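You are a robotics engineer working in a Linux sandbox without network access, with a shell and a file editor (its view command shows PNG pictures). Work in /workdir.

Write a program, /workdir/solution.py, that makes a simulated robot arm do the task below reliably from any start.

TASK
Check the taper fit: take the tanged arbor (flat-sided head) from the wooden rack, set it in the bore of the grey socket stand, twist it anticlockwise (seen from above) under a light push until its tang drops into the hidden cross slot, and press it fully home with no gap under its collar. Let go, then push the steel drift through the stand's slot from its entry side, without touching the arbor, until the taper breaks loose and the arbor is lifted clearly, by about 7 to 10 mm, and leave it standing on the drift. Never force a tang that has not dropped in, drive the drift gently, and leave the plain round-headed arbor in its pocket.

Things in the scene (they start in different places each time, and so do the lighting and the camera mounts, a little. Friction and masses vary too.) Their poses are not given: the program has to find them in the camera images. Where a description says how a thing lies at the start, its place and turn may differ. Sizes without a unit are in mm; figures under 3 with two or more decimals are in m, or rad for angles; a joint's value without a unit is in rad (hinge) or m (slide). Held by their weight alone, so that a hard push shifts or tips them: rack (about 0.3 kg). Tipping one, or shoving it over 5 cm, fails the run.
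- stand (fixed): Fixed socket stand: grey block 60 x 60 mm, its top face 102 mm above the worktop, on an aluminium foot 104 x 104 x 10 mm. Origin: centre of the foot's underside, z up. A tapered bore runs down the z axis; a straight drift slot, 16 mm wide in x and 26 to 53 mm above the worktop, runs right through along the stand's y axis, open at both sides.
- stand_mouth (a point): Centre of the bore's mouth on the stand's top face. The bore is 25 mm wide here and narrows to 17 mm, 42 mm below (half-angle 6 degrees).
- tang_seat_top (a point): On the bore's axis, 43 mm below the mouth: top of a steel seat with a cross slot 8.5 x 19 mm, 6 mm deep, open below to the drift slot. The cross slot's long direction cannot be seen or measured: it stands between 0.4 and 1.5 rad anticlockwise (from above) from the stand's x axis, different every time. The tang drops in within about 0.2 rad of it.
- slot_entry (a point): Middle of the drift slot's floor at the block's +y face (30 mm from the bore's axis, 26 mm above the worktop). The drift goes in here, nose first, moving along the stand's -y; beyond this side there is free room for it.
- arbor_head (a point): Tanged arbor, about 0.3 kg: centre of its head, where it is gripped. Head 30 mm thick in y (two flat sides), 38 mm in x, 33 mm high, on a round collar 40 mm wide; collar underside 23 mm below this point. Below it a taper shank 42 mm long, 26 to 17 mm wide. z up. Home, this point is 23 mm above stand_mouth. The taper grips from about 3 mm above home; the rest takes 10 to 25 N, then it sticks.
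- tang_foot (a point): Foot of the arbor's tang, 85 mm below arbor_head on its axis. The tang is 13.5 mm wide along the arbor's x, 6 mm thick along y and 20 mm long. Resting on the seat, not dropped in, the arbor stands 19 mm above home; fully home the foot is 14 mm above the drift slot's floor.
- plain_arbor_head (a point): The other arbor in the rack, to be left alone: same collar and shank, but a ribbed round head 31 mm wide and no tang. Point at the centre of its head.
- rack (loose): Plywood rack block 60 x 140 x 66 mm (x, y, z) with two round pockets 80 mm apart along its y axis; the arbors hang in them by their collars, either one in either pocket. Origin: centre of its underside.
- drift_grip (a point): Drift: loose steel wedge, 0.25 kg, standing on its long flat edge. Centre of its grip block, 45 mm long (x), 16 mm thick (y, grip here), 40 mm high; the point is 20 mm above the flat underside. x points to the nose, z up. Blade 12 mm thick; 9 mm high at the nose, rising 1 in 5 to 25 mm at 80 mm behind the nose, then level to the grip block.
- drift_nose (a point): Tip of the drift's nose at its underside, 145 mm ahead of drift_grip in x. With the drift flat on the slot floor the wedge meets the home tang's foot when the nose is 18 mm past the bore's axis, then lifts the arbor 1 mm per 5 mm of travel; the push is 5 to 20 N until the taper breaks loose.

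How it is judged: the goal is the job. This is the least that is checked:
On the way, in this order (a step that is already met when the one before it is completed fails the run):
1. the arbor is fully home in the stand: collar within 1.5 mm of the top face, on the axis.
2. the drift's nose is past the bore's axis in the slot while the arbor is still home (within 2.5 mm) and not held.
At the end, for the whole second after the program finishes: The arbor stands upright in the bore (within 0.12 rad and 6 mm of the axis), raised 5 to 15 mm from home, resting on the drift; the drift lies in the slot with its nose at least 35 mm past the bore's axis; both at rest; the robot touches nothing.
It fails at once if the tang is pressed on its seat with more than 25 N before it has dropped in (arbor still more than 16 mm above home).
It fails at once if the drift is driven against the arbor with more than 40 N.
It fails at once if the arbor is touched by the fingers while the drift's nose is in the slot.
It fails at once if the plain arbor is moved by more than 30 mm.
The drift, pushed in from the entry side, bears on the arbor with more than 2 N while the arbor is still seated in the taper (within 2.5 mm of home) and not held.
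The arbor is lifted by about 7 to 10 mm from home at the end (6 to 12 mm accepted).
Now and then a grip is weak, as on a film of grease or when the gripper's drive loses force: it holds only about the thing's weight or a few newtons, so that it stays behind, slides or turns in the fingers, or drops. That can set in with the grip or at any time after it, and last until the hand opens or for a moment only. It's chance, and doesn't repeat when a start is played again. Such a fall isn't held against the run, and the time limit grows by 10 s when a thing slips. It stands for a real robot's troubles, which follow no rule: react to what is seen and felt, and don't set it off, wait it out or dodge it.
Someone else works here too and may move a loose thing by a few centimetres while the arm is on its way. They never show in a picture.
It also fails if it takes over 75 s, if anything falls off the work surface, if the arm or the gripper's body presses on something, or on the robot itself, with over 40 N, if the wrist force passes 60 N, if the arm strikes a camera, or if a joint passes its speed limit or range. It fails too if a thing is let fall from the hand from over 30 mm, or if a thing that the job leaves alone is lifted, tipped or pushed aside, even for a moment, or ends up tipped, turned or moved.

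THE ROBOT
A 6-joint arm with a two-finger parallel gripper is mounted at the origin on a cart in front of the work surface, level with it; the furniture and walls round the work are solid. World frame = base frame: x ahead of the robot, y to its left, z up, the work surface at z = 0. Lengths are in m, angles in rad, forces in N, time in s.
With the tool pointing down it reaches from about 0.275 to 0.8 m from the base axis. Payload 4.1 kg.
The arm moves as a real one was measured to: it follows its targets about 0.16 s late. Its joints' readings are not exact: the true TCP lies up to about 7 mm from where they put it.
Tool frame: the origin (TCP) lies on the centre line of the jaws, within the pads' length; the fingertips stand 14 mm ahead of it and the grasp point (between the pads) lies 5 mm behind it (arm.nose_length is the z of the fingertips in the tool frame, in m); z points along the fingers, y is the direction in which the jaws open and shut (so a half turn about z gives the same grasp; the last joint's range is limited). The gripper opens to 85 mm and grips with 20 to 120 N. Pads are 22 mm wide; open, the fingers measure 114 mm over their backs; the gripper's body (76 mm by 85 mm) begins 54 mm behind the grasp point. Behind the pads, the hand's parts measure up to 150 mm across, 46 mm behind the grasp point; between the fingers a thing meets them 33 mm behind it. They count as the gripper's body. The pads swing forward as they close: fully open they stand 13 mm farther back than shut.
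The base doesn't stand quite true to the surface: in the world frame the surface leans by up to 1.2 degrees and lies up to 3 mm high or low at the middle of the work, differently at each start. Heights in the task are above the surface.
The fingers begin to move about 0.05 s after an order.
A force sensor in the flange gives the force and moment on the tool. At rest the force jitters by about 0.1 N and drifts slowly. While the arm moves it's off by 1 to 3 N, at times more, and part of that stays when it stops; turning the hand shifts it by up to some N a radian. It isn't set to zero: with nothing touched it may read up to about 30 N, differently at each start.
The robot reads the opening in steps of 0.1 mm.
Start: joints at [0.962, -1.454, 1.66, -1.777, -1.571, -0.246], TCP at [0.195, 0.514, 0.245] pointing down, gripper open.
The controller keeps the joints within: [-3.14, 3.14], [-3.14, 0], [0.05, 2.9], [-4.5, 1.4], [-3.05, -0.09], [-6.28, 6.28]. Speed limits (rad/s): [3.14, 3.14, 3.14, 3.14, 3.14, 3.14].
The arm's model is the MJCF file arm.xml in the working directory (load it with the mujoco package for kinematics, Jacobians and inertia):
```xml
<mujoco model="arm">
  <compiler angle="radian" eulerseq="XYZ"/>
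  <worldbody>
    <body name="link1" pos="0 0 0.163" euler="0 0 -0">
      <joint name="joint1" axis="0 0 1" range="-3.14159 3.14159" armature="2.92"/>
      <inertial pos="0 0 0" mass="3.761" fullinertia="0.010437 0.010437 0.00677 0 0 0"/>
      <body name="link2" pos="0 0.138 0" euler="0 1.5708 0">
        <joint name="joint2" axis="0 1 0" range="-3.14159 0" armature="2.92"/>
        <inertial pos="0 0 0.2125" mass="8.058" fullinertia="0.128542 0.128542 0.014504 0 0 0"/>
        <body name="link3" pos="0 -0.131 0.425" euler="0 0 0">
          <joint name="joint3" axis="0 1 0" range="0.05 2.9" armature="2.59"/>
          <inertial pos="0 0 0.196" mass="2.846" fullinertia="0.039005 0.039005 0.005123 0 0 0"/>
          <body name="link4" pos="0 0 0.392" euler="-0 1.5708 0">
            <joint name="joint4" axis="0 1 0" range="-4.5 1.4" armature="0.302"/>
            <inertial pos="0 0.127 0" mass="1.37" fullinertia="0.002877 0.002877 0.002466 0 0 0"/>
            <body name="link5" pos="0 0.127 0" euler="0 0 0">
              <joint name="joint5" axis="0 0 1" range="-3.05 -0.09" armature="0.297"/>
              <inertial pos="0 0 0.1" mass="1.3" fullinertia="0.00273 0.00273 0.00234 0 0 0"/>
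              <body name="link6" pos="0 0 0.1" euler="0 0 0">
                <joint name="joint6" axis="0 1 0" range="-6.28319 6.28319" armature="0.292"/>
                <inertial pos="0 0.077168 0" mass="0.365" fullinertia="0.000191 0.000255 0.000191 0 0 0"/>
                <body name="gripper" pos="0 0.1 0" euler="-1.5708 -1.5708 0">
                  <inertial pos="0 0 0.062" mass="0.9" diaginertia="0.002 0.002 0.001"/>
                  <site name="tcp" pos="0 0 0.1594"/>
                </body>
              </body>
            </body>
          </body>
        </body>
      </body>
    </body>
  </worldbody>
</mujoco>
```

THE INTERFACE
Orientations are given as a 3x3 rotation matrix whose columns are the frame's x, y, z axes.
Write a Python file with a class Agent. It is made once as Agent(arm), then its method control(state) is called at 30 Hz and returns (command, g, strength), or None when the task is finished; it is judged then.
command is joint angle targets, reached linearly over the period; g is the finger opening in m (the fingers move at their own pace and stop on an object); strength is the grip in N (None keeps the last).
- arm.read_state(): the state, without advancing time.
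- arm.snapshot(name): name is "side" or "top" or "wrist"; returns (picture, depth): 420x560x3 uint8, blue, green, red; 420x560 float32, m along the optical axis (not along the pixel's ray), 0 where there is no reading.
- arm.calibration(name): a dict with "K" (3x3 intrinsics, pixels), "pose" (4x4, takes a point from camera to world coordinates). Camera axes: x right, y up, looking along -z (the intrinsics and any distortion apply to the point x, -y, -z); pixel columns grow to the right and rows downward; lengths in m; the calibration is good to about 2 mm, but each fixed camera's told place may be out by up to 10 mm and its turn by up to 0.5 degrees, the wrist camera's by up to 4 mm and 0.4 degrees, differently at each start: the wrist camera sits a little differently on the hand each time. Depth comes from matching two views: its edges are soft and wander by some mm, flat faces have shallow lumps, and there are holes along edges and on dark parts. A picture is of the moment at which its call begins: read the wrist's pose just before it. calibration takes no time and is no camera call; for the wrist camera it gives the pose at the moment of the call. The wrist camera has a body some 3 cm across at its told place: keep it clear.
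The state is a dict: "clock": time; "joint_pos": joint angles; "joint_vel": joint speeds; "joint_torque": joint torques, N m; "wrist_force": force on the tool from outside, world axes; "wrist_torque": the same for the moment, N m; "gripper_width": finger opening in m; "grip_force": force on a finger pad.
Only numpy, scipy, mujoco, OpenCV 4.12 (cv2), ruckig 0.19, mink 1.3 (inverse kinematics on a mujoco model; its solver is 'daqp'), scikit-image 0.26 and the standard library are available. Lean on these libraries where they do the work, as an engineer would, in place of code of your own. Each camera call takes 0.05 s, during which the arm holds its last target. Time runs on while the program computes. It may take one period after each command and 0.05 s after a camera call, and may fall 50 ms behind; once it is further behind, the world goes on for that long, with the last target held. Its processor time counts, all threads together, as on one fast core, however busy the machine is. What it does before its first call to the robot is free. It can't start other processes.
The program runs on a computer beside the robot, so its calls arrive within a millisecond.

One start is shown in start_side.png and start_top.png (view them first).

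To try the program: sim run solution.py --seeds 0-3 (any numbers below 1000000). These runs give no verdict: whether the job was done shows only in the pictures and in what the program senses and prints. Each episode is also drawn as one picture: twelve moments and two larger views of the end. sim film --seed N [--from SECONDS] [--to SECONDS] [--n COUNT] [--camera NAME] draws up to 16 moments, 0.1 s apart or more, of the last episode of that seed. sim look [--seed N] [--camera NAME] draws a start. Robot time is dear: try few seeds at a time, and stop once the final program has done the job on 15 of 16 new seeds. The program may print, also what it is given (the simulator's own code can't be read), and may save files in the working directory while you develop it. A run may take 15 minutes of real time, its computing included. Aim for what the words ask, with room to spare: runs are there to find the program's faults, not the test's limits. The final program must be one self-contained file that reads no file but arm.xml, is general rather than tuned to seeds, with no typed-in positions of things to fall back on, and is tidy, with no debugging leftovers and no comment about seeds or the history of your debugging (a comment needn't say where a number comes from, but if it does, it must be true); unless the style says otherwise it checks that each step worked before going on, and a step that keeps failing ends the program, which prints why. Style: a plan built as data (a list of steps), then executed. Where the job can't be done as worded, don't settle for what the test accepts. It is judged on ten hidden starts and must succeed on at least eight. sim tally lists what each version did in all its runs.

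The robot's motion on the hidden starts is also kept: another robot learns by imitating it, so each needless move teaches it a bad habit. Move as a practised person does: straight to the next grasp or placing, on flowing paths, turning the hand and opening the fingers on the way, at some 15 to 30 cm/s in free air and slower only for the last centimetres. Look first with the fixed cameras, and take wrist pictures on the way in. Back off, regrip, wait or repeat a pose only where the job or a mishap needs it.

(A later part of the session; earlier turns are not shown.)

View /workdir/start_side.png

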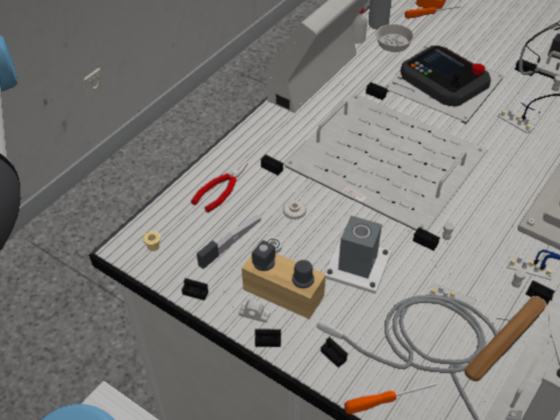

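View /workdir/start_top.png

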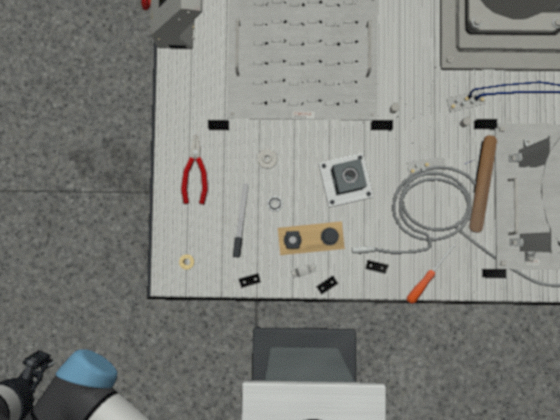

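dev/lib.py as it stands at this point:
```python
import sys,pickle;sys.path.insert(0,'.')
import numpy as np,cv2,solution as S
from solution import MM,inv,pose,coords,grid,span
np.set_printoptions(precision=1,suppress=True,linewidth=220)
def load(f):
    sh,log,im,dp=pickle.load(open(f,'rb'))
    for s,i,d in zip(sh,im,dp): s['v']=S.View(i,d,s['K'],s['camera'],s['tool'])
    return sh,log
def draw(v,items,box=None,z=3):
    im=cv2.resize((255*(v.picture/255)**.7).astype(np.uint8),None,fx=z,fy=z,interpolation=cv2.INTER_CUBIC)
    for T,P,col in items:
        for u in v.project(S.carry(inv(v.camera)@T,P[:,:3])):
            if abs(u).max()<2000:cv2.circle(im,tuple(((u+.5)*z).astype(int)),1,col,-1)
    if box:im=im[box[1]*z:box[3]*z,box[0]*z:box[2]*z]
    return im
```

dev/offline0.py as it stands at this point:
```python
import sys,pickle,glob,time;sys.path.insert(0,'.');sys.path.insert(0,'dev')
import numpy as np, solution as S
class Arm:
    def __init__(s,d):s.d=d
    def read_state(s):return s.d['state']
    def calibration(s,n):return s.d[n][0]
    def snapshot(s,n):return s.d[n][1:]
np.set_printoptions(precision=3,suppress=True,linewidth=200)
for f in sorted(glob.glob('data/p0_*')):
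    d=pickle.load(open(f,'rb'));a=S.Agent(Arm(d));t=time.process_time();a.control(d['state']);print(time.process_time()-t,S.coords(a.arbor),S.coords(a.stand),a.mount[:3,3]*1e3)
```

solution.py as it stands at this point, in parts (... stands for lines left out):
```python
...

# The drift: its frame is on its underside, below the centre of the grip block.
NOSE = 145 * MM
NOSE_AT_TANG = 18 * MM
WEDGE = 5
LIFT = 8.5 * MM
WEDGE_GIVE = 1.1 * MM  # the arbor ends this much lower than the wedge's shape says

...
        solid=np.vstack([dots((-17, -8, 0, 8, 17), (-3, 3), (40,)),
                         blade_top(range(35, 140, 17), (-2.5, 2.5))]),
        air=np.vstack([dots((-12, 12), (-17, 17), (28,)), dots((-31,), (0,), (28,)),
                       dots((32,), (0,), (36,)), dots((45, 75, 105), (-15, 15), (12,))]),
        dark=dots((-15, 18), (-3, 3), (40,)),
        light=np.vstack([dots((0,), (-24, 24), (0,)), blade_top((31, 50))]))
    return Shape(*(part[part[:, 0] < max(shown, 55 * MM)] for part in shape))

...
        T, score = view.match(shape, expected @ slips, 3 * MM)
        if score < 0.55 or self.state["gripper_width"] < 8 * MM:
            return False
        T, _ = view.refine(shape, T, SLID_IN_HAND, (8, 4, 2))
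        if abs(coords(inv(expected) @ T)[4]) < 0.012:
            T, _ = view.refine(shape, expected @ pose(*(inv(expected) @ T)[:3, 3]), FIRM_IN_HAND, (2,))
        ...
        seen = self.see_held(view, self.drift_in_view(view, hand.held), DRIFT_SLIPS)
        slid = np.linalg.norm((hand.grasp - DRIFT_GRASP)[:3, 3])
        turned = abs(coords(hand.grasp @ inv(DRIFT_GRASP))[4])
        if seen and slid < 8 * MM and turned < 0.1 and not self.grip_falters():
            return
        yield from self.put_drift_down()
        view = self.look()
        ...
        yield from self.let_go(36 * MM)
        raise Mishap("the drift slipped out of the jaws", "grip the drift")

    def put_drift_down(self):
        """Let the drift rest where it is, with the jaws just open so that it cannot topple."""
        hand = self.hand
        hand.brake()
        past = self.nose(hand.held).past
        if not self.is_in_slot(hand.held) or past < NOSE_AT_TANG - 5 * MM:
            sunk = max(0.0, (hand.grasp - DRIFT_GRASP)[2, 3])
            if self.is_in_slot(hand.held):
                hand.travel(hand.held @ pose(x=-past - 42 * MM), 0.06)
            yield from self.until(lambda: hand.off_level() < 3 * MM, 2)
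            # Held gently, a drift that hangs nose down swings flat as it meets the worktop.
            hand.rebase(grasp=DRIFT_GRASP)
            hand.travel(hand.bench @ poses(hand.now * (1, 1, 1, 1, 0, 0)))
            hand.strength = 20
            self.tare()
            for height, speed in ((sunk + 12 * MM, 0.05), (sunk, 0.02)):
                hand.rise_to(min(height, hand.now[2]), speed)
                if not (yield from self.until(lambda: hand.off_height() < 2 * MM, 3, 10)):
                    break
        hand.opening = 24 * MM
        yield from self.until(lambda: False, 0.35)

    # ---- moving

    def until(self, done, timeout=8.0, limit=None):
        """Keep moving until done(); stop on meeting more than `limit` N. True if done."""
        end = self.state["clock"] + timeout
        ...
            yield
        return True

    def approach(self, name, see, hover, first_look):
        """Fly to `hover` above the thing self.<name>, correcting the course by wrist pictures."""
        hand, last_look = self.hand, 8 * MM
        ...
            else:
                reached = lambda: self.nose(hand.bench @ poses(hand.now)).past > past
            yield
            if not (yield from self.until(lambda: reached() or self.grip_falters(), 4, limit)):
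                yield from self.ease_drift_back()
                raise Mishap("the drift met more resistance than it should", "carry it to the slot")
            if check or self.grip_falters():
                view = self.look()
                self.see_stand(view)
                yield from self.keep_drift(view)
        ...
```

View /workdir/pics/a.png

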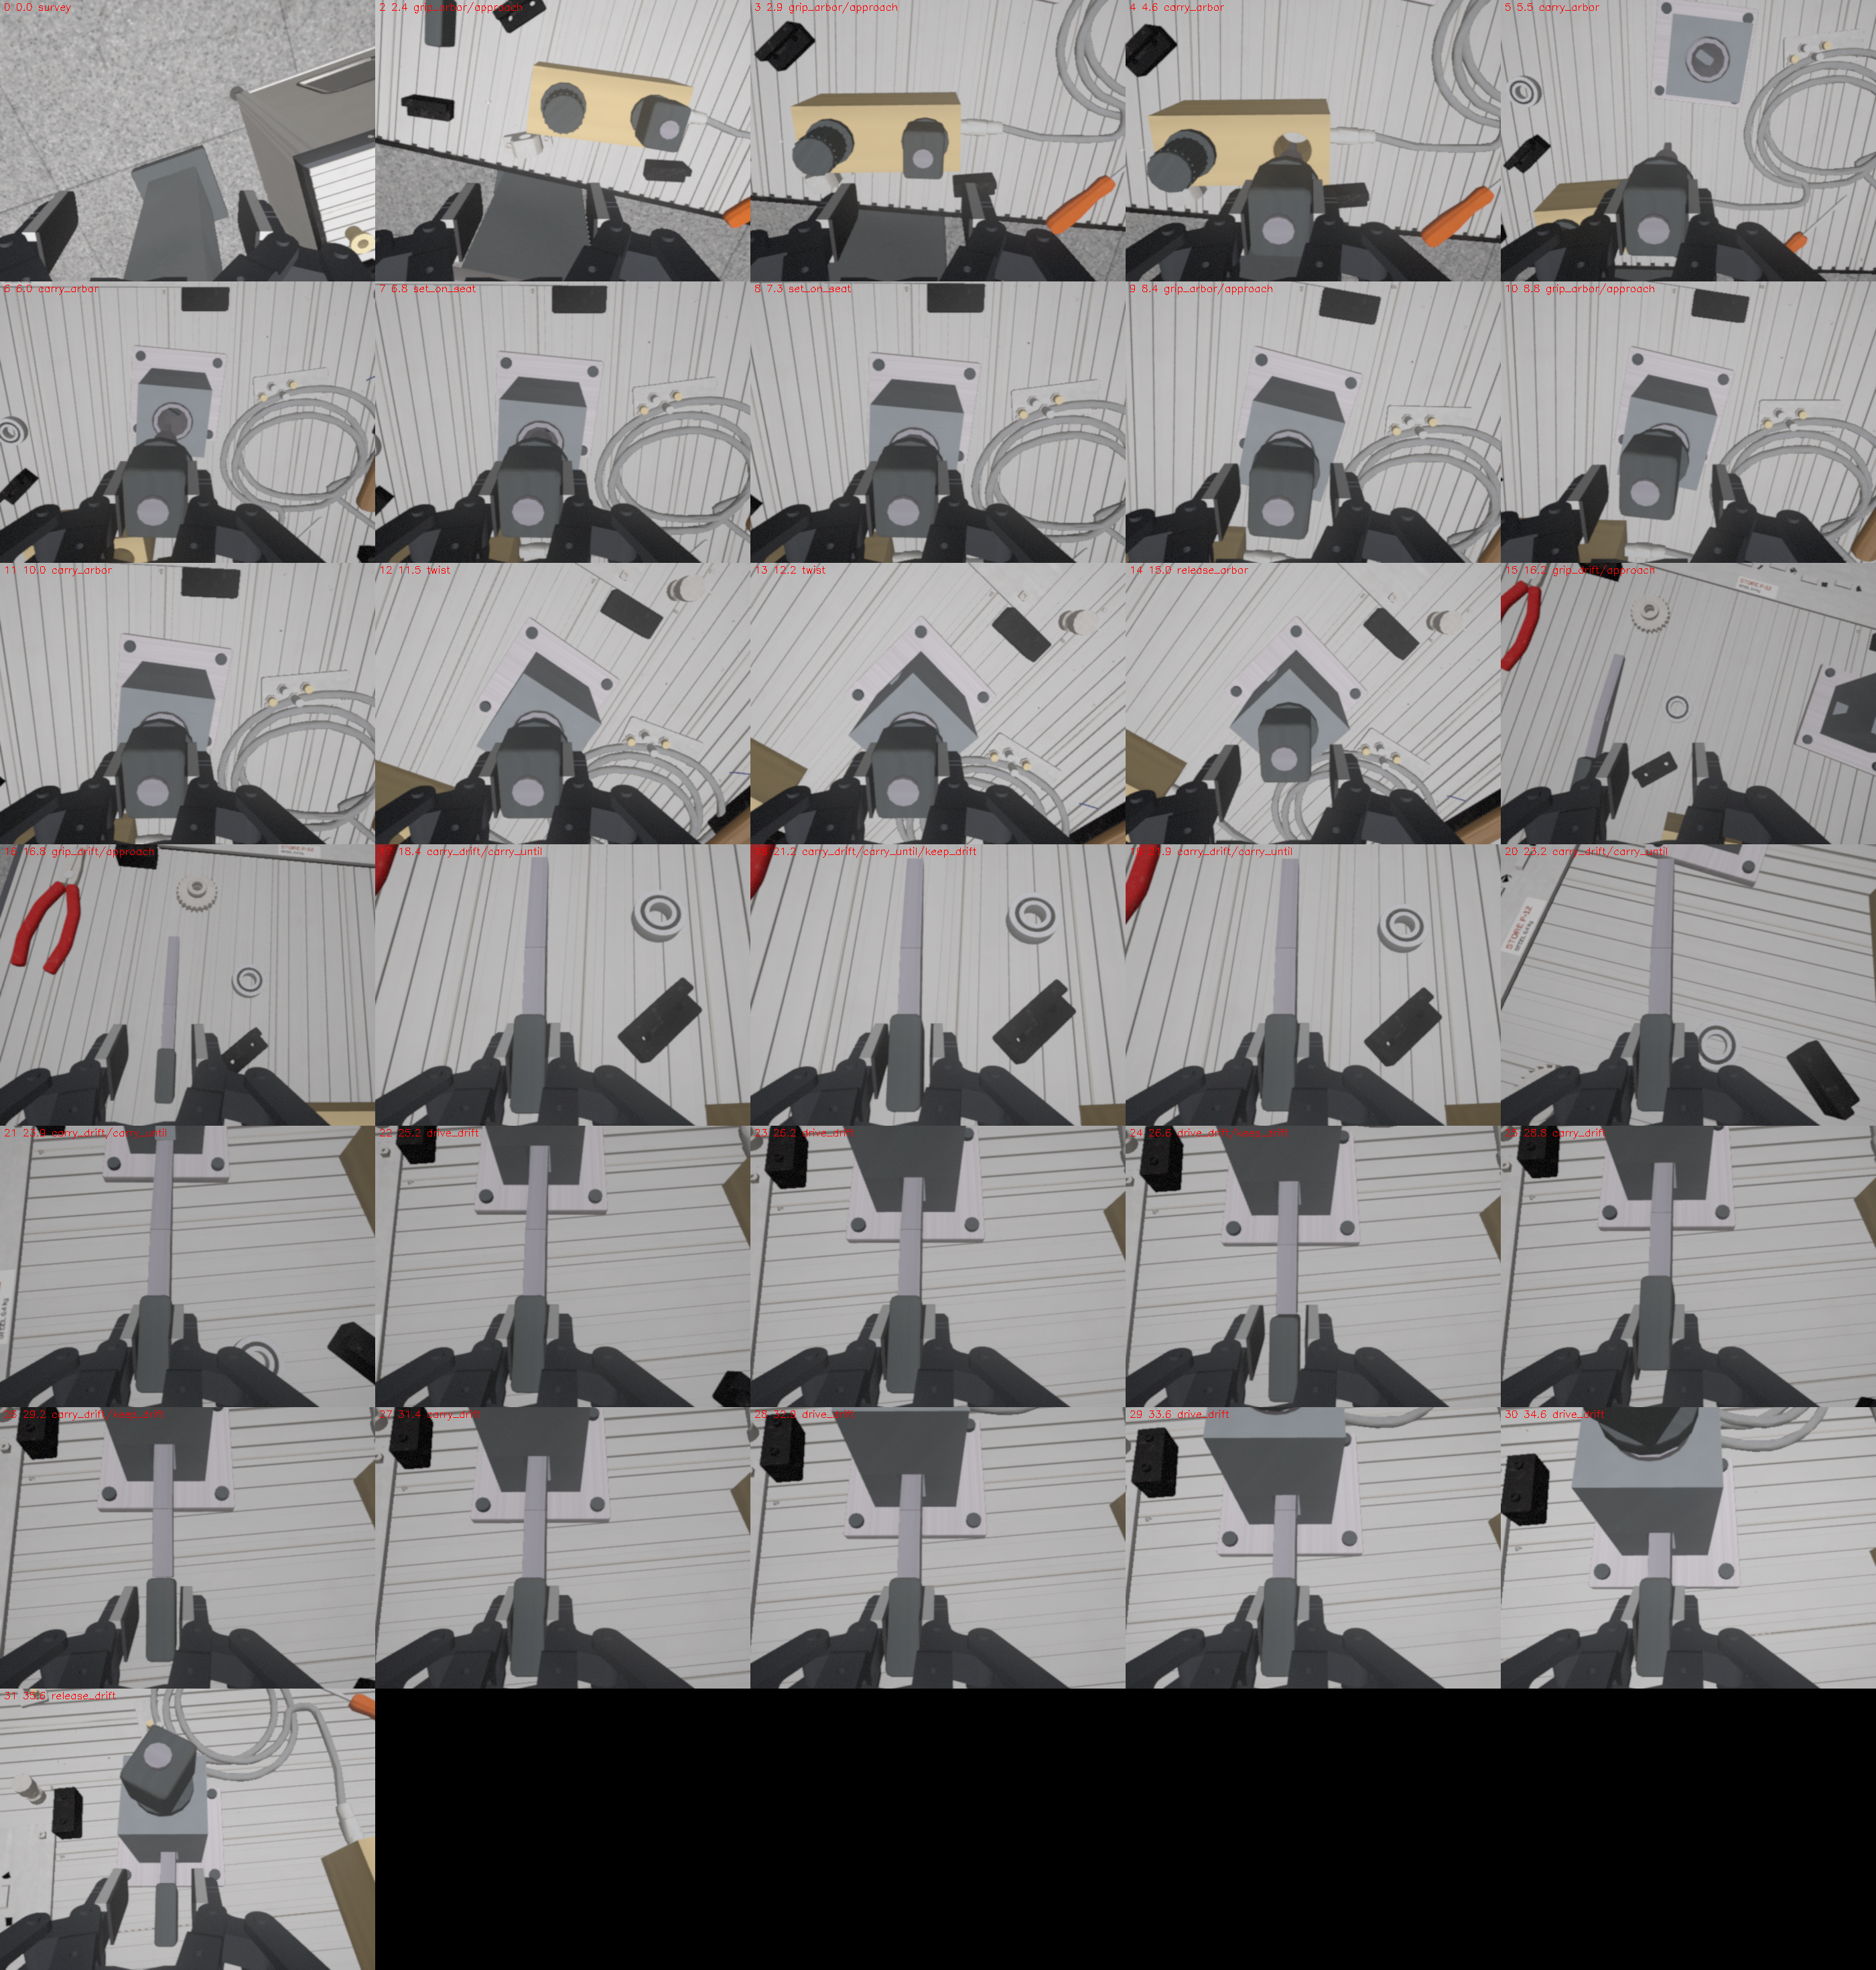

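```bash
cd /workdir; cat > dev/v12.py <<'E'
from lib import *
a=S.Agent(None);a.hand.start(np.array([0.962, -1.454, 1.66, -1.777, -1.571, -0.246]));a.state={'gripper_width':.02}
out=[]
for f,ks in (('data/r_135792.pkl',(23,24,25,26,27)),('data/r_53342.pkl',(-6,-5,-4,-3,-2))):
    sh,log=load(f);row=[]
    for k in ks:
        s=sh[k];v=s['v'];a.stand=s['stand'];a.hand.bench=s['bench'];a.hand.grasp=s['grasp'];a.hand.tool=v.tool;H=a.hand.held;shp=a.drift_in_view(v,H)
        T0,sc=v.match(shp,H@S.DRIFT_SLIPS,.003);a.see_held(v,shp,S.DRIFT_SLIPS);T=a.hand.held
        print(k,round(sc,2),coords(S.DRIFT_GRASP@inv(v.tool)@T0)*1e3,coords(S.DRIFT_GRASP@inv(v.tool)@T)*1e3,np.array(a.nose(T))*1e3)
        row.append(draw(v,[(T,shp.edges,(0,0,255)),(T,shp.solid,(0,255,0)),(T,shp.air,(255,0,0))],(160,40,300,420)))
    out.append(np.hstack(row))
cv2.imwrite('pics/a.png',np.vstack(out))
E
python dev/v12.py
```

View /workdir/pics/a.png

```text
23 0.89 [  4.8  -0.1  -1.8   0.2 -30.    0. ] [ 0.8 -0.  -1.5  0.2  0.   0. ] [-0.2 14.9  0.6]
24 0.76 [  -8.5   -0.   -24.9    0.2 -210.     0. ] [  -7.1   -0.1  -25.     0.2 -215.4    0. ] [-0.3  6.5  8.2]
25 0.89 [12.  0.  0.  0.  0.  0.] [10.4 -0.1  0.7  0.  -0.   0. ] [-0.2 15.2  1.1]
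26 0.74 [  10.8   -0.1  -22.5    0.  -240.     0. ] [  12.1   -0.7  -21.     0.  -203.8   -0. ] [-0.7 13.8  8.4]
27 0.87 [ 0.  0.  0.  0.  0. -0.] [ 0.1  0.1  0.5  0.  -0.   0. ] [-0.1 13.9  0.9]
-6 0.9 [  3.8   0.   -0.5   0.7 -12.6   0. ] [  1.7   0.   -0.4   0.6 -12.6   0. ] [-0.2 -8.8  0.4]
-5 0.9 [  4.4  -0.   -0.    0.6 -42.6   0. ] [  4.4   0.   -0.2   0.6 -12.6   0. ] [ 0.3 30.8  0.1]
-4 0.89 [  4.4   0.   -0.1   0.6 -12.6   0. ] [  4.4   0.   -0.2   0.6 -12.6   0. ] [-0.1 41.9  0.2]
-3 0.84 [  1.4   0.   -0.3   0.6 -12.6   0. ] [  0.7  -0.   -0.1   0.6 -12.6   0. ] [-0.  61.   0.2]
-2 0.8 [-0.1 -0.  -0.2  0.6 17.4  0. ] [  0.8  -0.   -0.3   0.6 -12.6   0. ] [ 0.1 64.9 -0.1]
```

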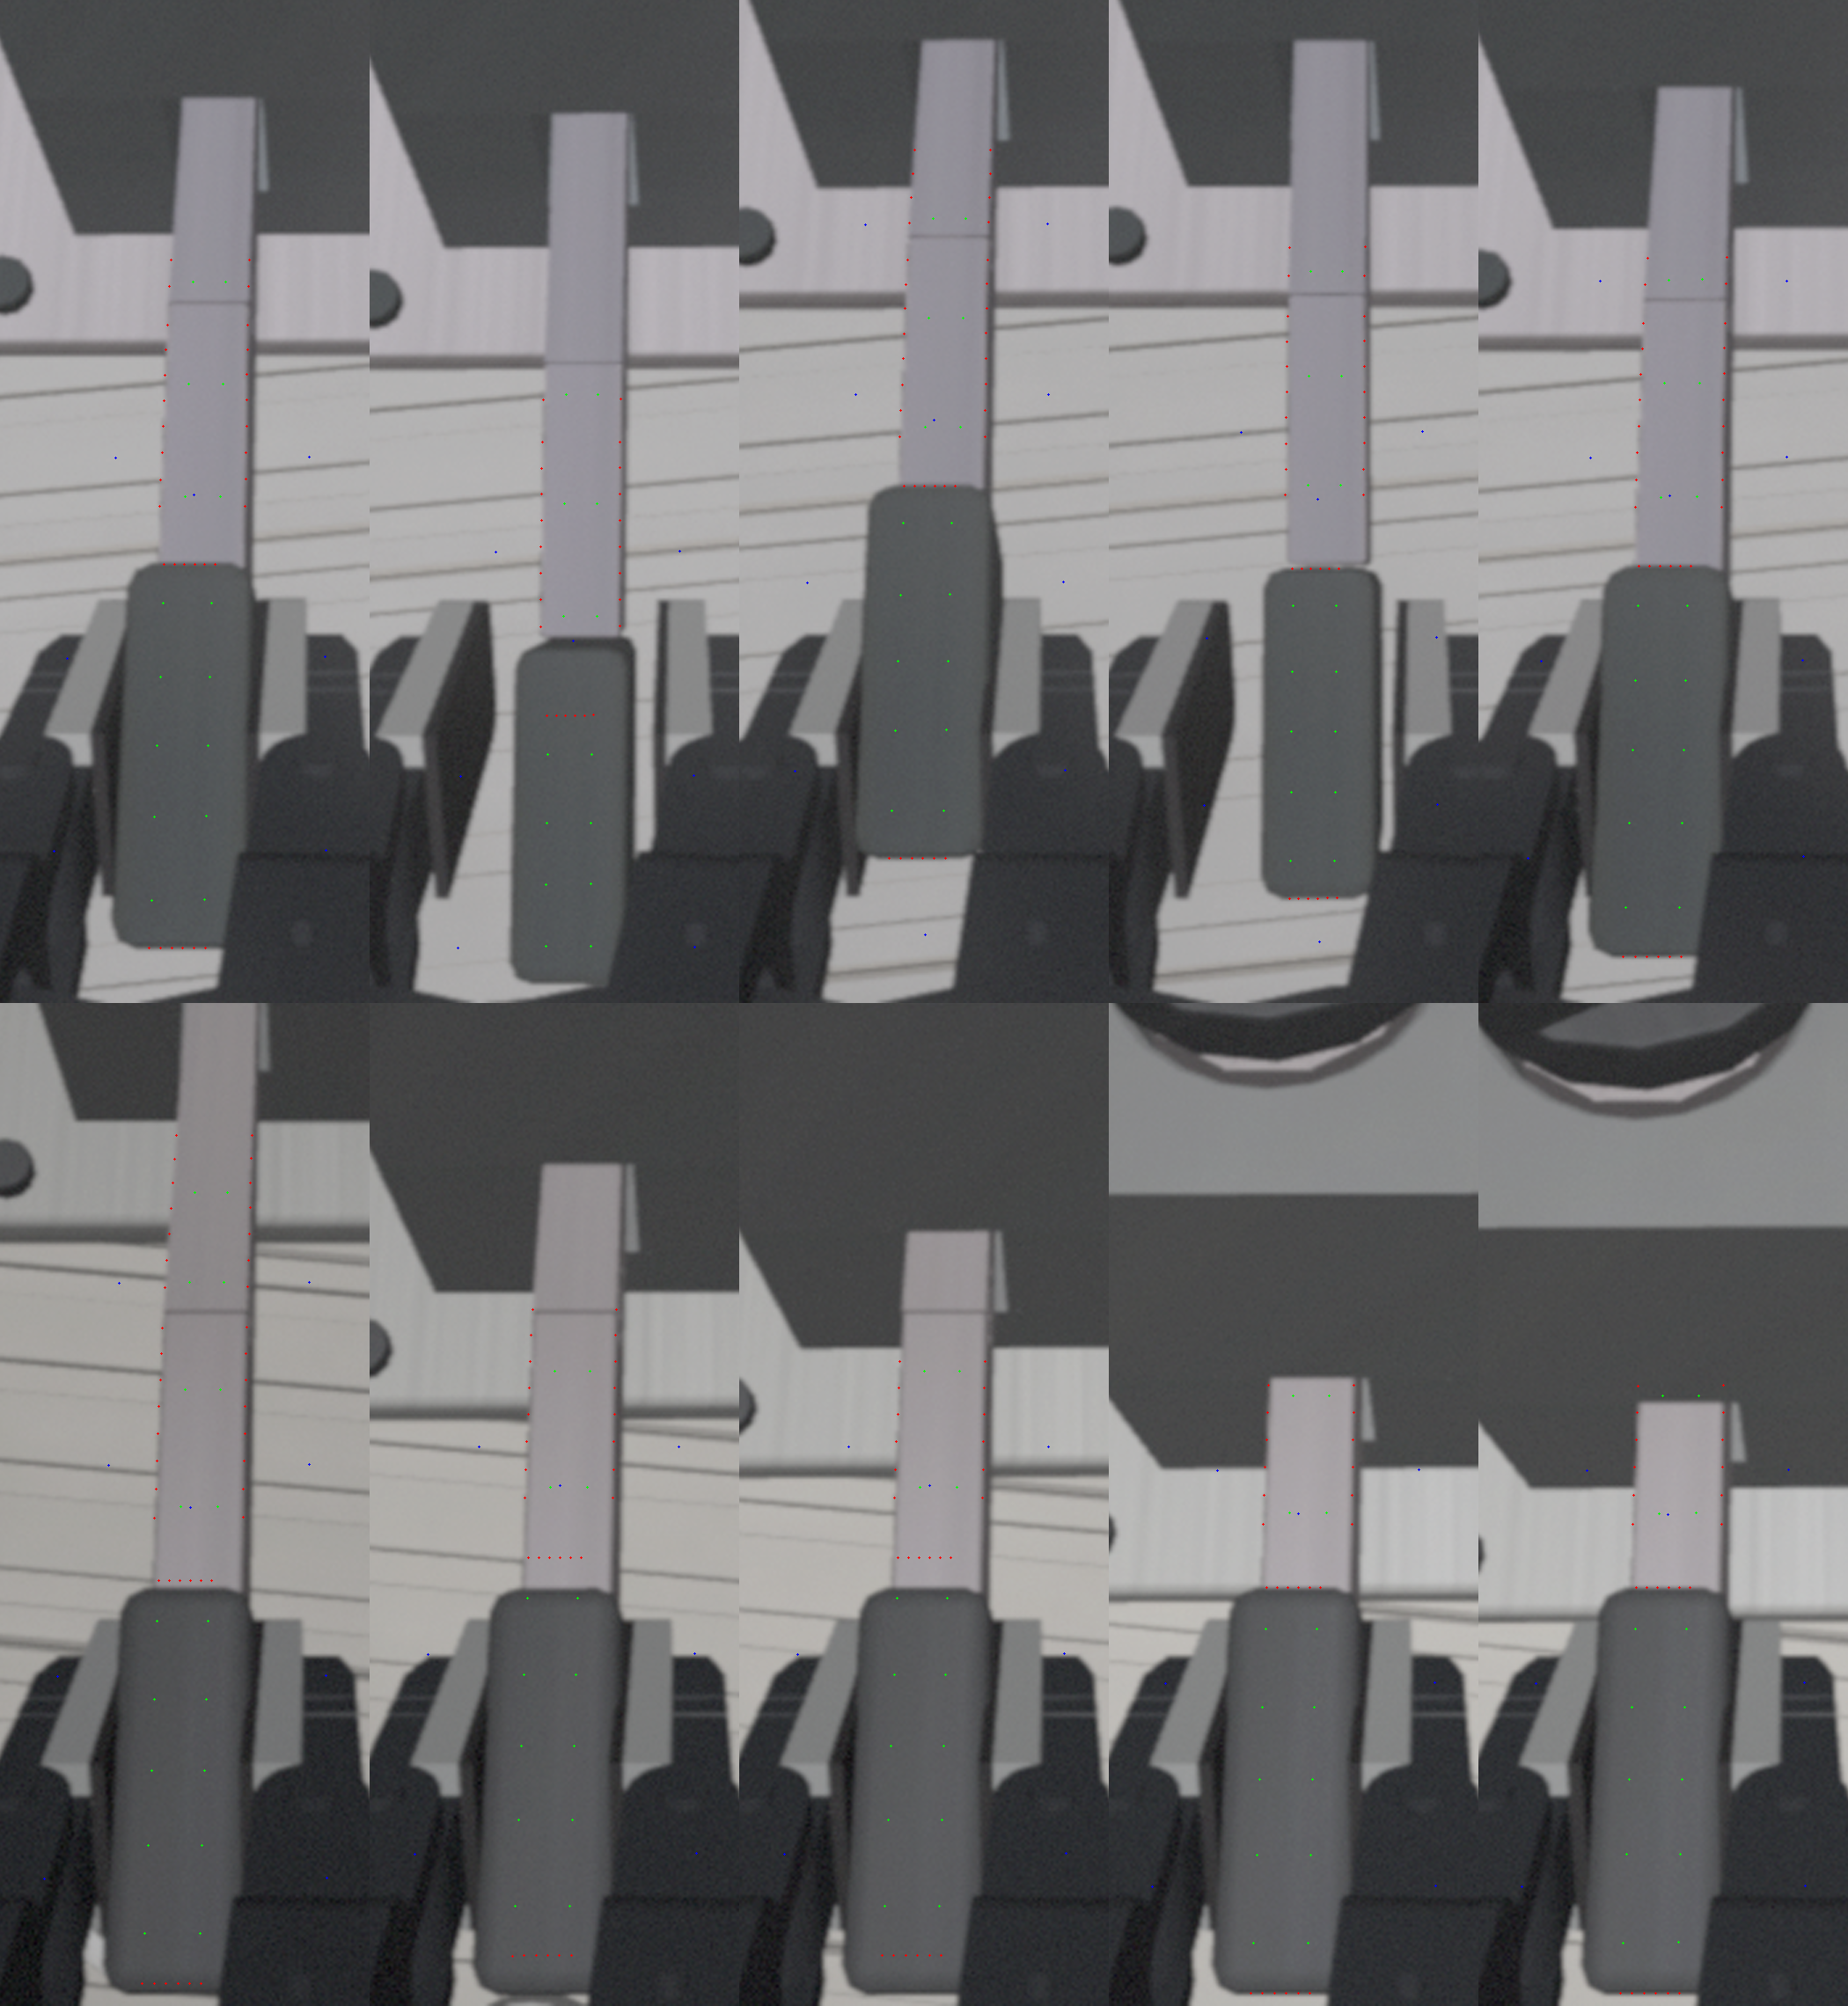

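```bash
cd /workdir; python - <<'E'
s=open('solution.py').read()
def sub(a,b,new):
    global s
    i=s.index(a);j=s.index(b,i);s=s[:i]+new+s[j:]
def rep(a,b):
    global s
    assert a in s,a
    s=s.replace(a,b)
rep('''        dark=dots((-15, 18), (-3, 3), (40,)),
        light=np.vstack([dots((0,), (-24, 24), (0,)), blade_top((31, 50))]))''','''        dark=np.vstack([dots((-15, 20), (-3, 3), (40,)), dots((-20, 17), (0,), (40,))]),
        light=np.vstack([dots((0,), (-24, 24), (0,)), dots((25,), (-2, 2), (40,)), dots((-26, 28), (0,), (40,))]))''')
rep("dots((32,), (0,), (36,)),","dots((27, 32), (0,), (36,)),")
rep("SLID_IN_HAND, (8, 4, 2))","SLID_IN_HAND, (16, 8, 4, 2))")
rep("turned < 0.1 and not self.grip_falters():\n            return","turned < 0.1 and (self.is_in_slot(hand.held) or not self.grip_falters()):\n            return")
sub('    def put_drift_down(','    # ---- moving','''    def put_drift_down(self):
        """Let the drift rest, with the jaws just open so that it cannot topple."""
        hand = self.hand
        hand.brake()
        in_slot, past = self.is_in_slot(hand.held), self.nose(hand.held).past
        if not in_slot or past < NOSE_BALANCED:
            if in_slot:
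                hand.travel(self.in_slot(-42 * MM), 0.05)
            yield from self.until(lambda: hand.off_level() < 3 * MM, 3)
            # Held gently, a drift that hangs nose down swings flat as it meets the worktop.
            sunk = max(0.0, (hand.grasp - DRIFT_GRASP)[2, 3])
            hand.rebase(grasp=DRIFT_GRASP)
            hand.travel(hand.bench @ poses(hand.now * (1, 1, 1, 1, 0, 0)))
            hand.strength = 20
            self.tare()

            def landed():
                hand.rise_to(sunk, np.interp(hand.now[2] - sunk, (8 * MM, 22 * MM), (0.015, 0.07)))
                return hand.off_height() < 2 * MM

            yield from self.until(landed, 4, 12)
        hand.opening = 24 * MM
        yield from self.pause(0.35)

''')
rep("NOSE_AT_TANG = 18 * MM\n","NOSE_AT_TANG = 18 * MM\nNOSE_BALANCED = 50 * MM  # from here on the arbor's weight holds the drift's tail up\n")
rep('''    def approach(self, name''','''    def pause(self, seconds):
        yield from self.until(lambda: False, seconds)

    def approach(self, name''')
rep('''self.until(lambda: reached() or self.grip_falters(), 4, limit)):''','''self.until(reached, 4, limit)):''')
rep('''            if check or self.grip_falters():
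                view''','''            if check:
                view''')
open('solution.py','w').write(s)
E
python dev/v12.py; python dev/offline0.py
python dev/mk.py "{'14949':[['carry_drift',0.9,0.12,0.0166],['press_home',0.5,None,0.0302]],'4559':[['carry_arbor',0.5,None,0.0301],['drive_drift',1.9,None,0.01595]],'55432':[['carry_drift',1.5,None,0.01597],['set_on_seat',0.5,0.15,0.0303]]}"; sim run dev/run.py --seeds 1-2; sim run dev/run.py --seeds 6
```

```text
23 0.84 [ 1.  -0.1 -1.8  0.2  0.   0. ] [ 0.8 -0.  -1.5  0.2  0.   0. ] [-0.2 15.   0.6]
24 0.76 [  -0.3   -0.   -22.1    0.2 -180.     0. ] [   0.6   -0.1  -21.     0.2 -169.8    0. ] [-0.4 15.4  5.8]
25 0.91 [12.  0.  0.  0.  0.  0.] [10.4 -0.1  0.7  0.  -0.   0. ] [-0.2 15.2  1.1]
26 0.79 [  12.3   -0.1  -19.8    0.  -180.     0. ] [  12.1   -0.7  -20.9    0.  -202.8   -0. ] [-0.7 13.8  8.3]
27 0.86 [ 0.  0.  0.  0.  0. -0.] [ 0.1  0.1  0.5  0.  -0.   0. ] [-0.1 13.9  0.9]
-6 0.86 [  0.8   0.   -0.5   0.7 -12.6   0. ] [  0.8  -0.   -0.3   0.6 -12.6   0. ] [-0.2 -9.7  0.5]
-5 0.86 [  0.6  -0.   -0.1   0.6 -12.6   0. ] [  0.6   0.   -0.3   0.6 -12.6   0. ] [ 0.2 27.   0. ]
-4 0.86 [  1.4   0.   -0.2   0.6 -12.6   0. ] [  0.8   0.   -0.3   0.6 -12.6   0. ] [-0.1 38.2  0.1]
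-3 0.83 [  1.4   0.   -0.3   0.6 -12.6   0. ] [  0.7  -0.   -0.1   0.6 -12.6   0. ] [-0.  61.   0.2]
-2 0.79 [-0.1 -0.  -0.2  0.6 17.4  0. ] [  0.8  -0.   -0.3   0.6 -12.6   0. ] [ 0.1 64.9 -0.1]
0.09795709100000005 [ 0.516  0.008  0.098  0.065 -0.007  0.016] [ 0.639 -0.12   0.008 -0.098 -0.004  0.017] [  85.225   15.129 -127.354]
0.09746784900000005 [0.451 0.017 0.083 0.065 0.018 0.007] [ 0.629 -0.048 -0.009  0.196  0.017  0.009] [  83.482   18.336 -126.304]
0.07444093999999968 [ 0.421  0.001  0.09   0.196 -0.014 -0.003] [ 0.631 -0.089  0.004  0.098 -0.014 -0.001] [  81.469   15.253 -125.428]
0.07359112099999976 [ 0.484 -0.036  0.101 -3.076 -0.005 -0.01 ] [ 0.608 -0.117  0.011  3.011 -0.007 -0.009] [  83.957   14.226 -125.714]
0.09942971199999917 [ 0.42  -0.116  0.086 -0.131  0.006  0.015] [ 0.569 -0.082 -0.003 -0.033  0.004  0.016] [  79.032   14.495 -129.034]
0.11504274800000047 [ 0.442 -0.049  0.077  0.065  0.014 -0.002] [ 0.622 -0.116 -0.014 -0.065  0.014 -0.004] [  81.138   15.4   -130.367]
seed 1: ran (22.25 s)
  peaks (forces smoothed over 0.04 s; joint_speed as a share of its limit): {'wrist_N': 33.89, 'joint_speed': 0.47}
  printed:
       [fault press_home 10.0..10.2]
    Gap under the collar: 1.1 mm.
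    10.8 s, 'let go of the arbor': the arbor is not home; back to 'grip the arbor'.
    Gap under the collar: 0.0 mm.
       [fault carry_drift 18.6..18.8]
    20.4 s, 'carry it to the slot': the drift slipped out of the jaws; back to 'grip the drift'.
    Giving up at 'grip the drift': the drift is not standing where it can be gripped.
    log /workdir/data/r_14949.pkl end 20.9
seed 2: ran (39.3 s, 0.05 s of it while the program computed)
  peaks (forces smoothed over 0.04 s; joint_speed as a share of its limit): {'wrist_N': 30.96, 'joint_speed': 0.54}; upsets: ['drift was moved 19 mm at 3.4 s']
  printed:
       [fault carry_arbor 4.6..6.2]
    6.4 s, 'carry it to the stand': the grip on the arbor gave way; back to 'grip the arbor'.
    Gap under the collar: 0.5 mm.
       [fault drive_drift 23.7..29.1]
    30.3 s, 'drive the drift': the drift slipped and was gripped afresh; back to 'carry it to the slot'.
    The arbor stands 8.6 mm above home.
    log /workdir/data/r_4559.pkl end 37.9
seed 1 drawn, picture: /workdir/pics/film_20_1.png
seed 2 drawn, picture: /workdir/pics/film_20_2.png
2 run
seed 6: ran (23.52 s)
  peaks (forces smoothed over 0.04 s; joint_speed as a share of its limit): {'wrist_N': 33.01, 'joint_speed': 0.64}
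  printed:
       [fault set_on_seat 6.9..7.1]
    Gap under the collar: 0.7 mm.
       [fault carry_drift 19.6..21.2]
    21.7 s, 'carry it to the slot': the drift slipped out of the jaws; back to 'grip the drift'.
    Giving up at 'grip the drift': the drift is not standing where it can be gripped.
    log /workdir/data/r_55432.pkl end 22.2
seed 6 drawn, picture: /workdir/pics/film_21_6.png
1 run
```

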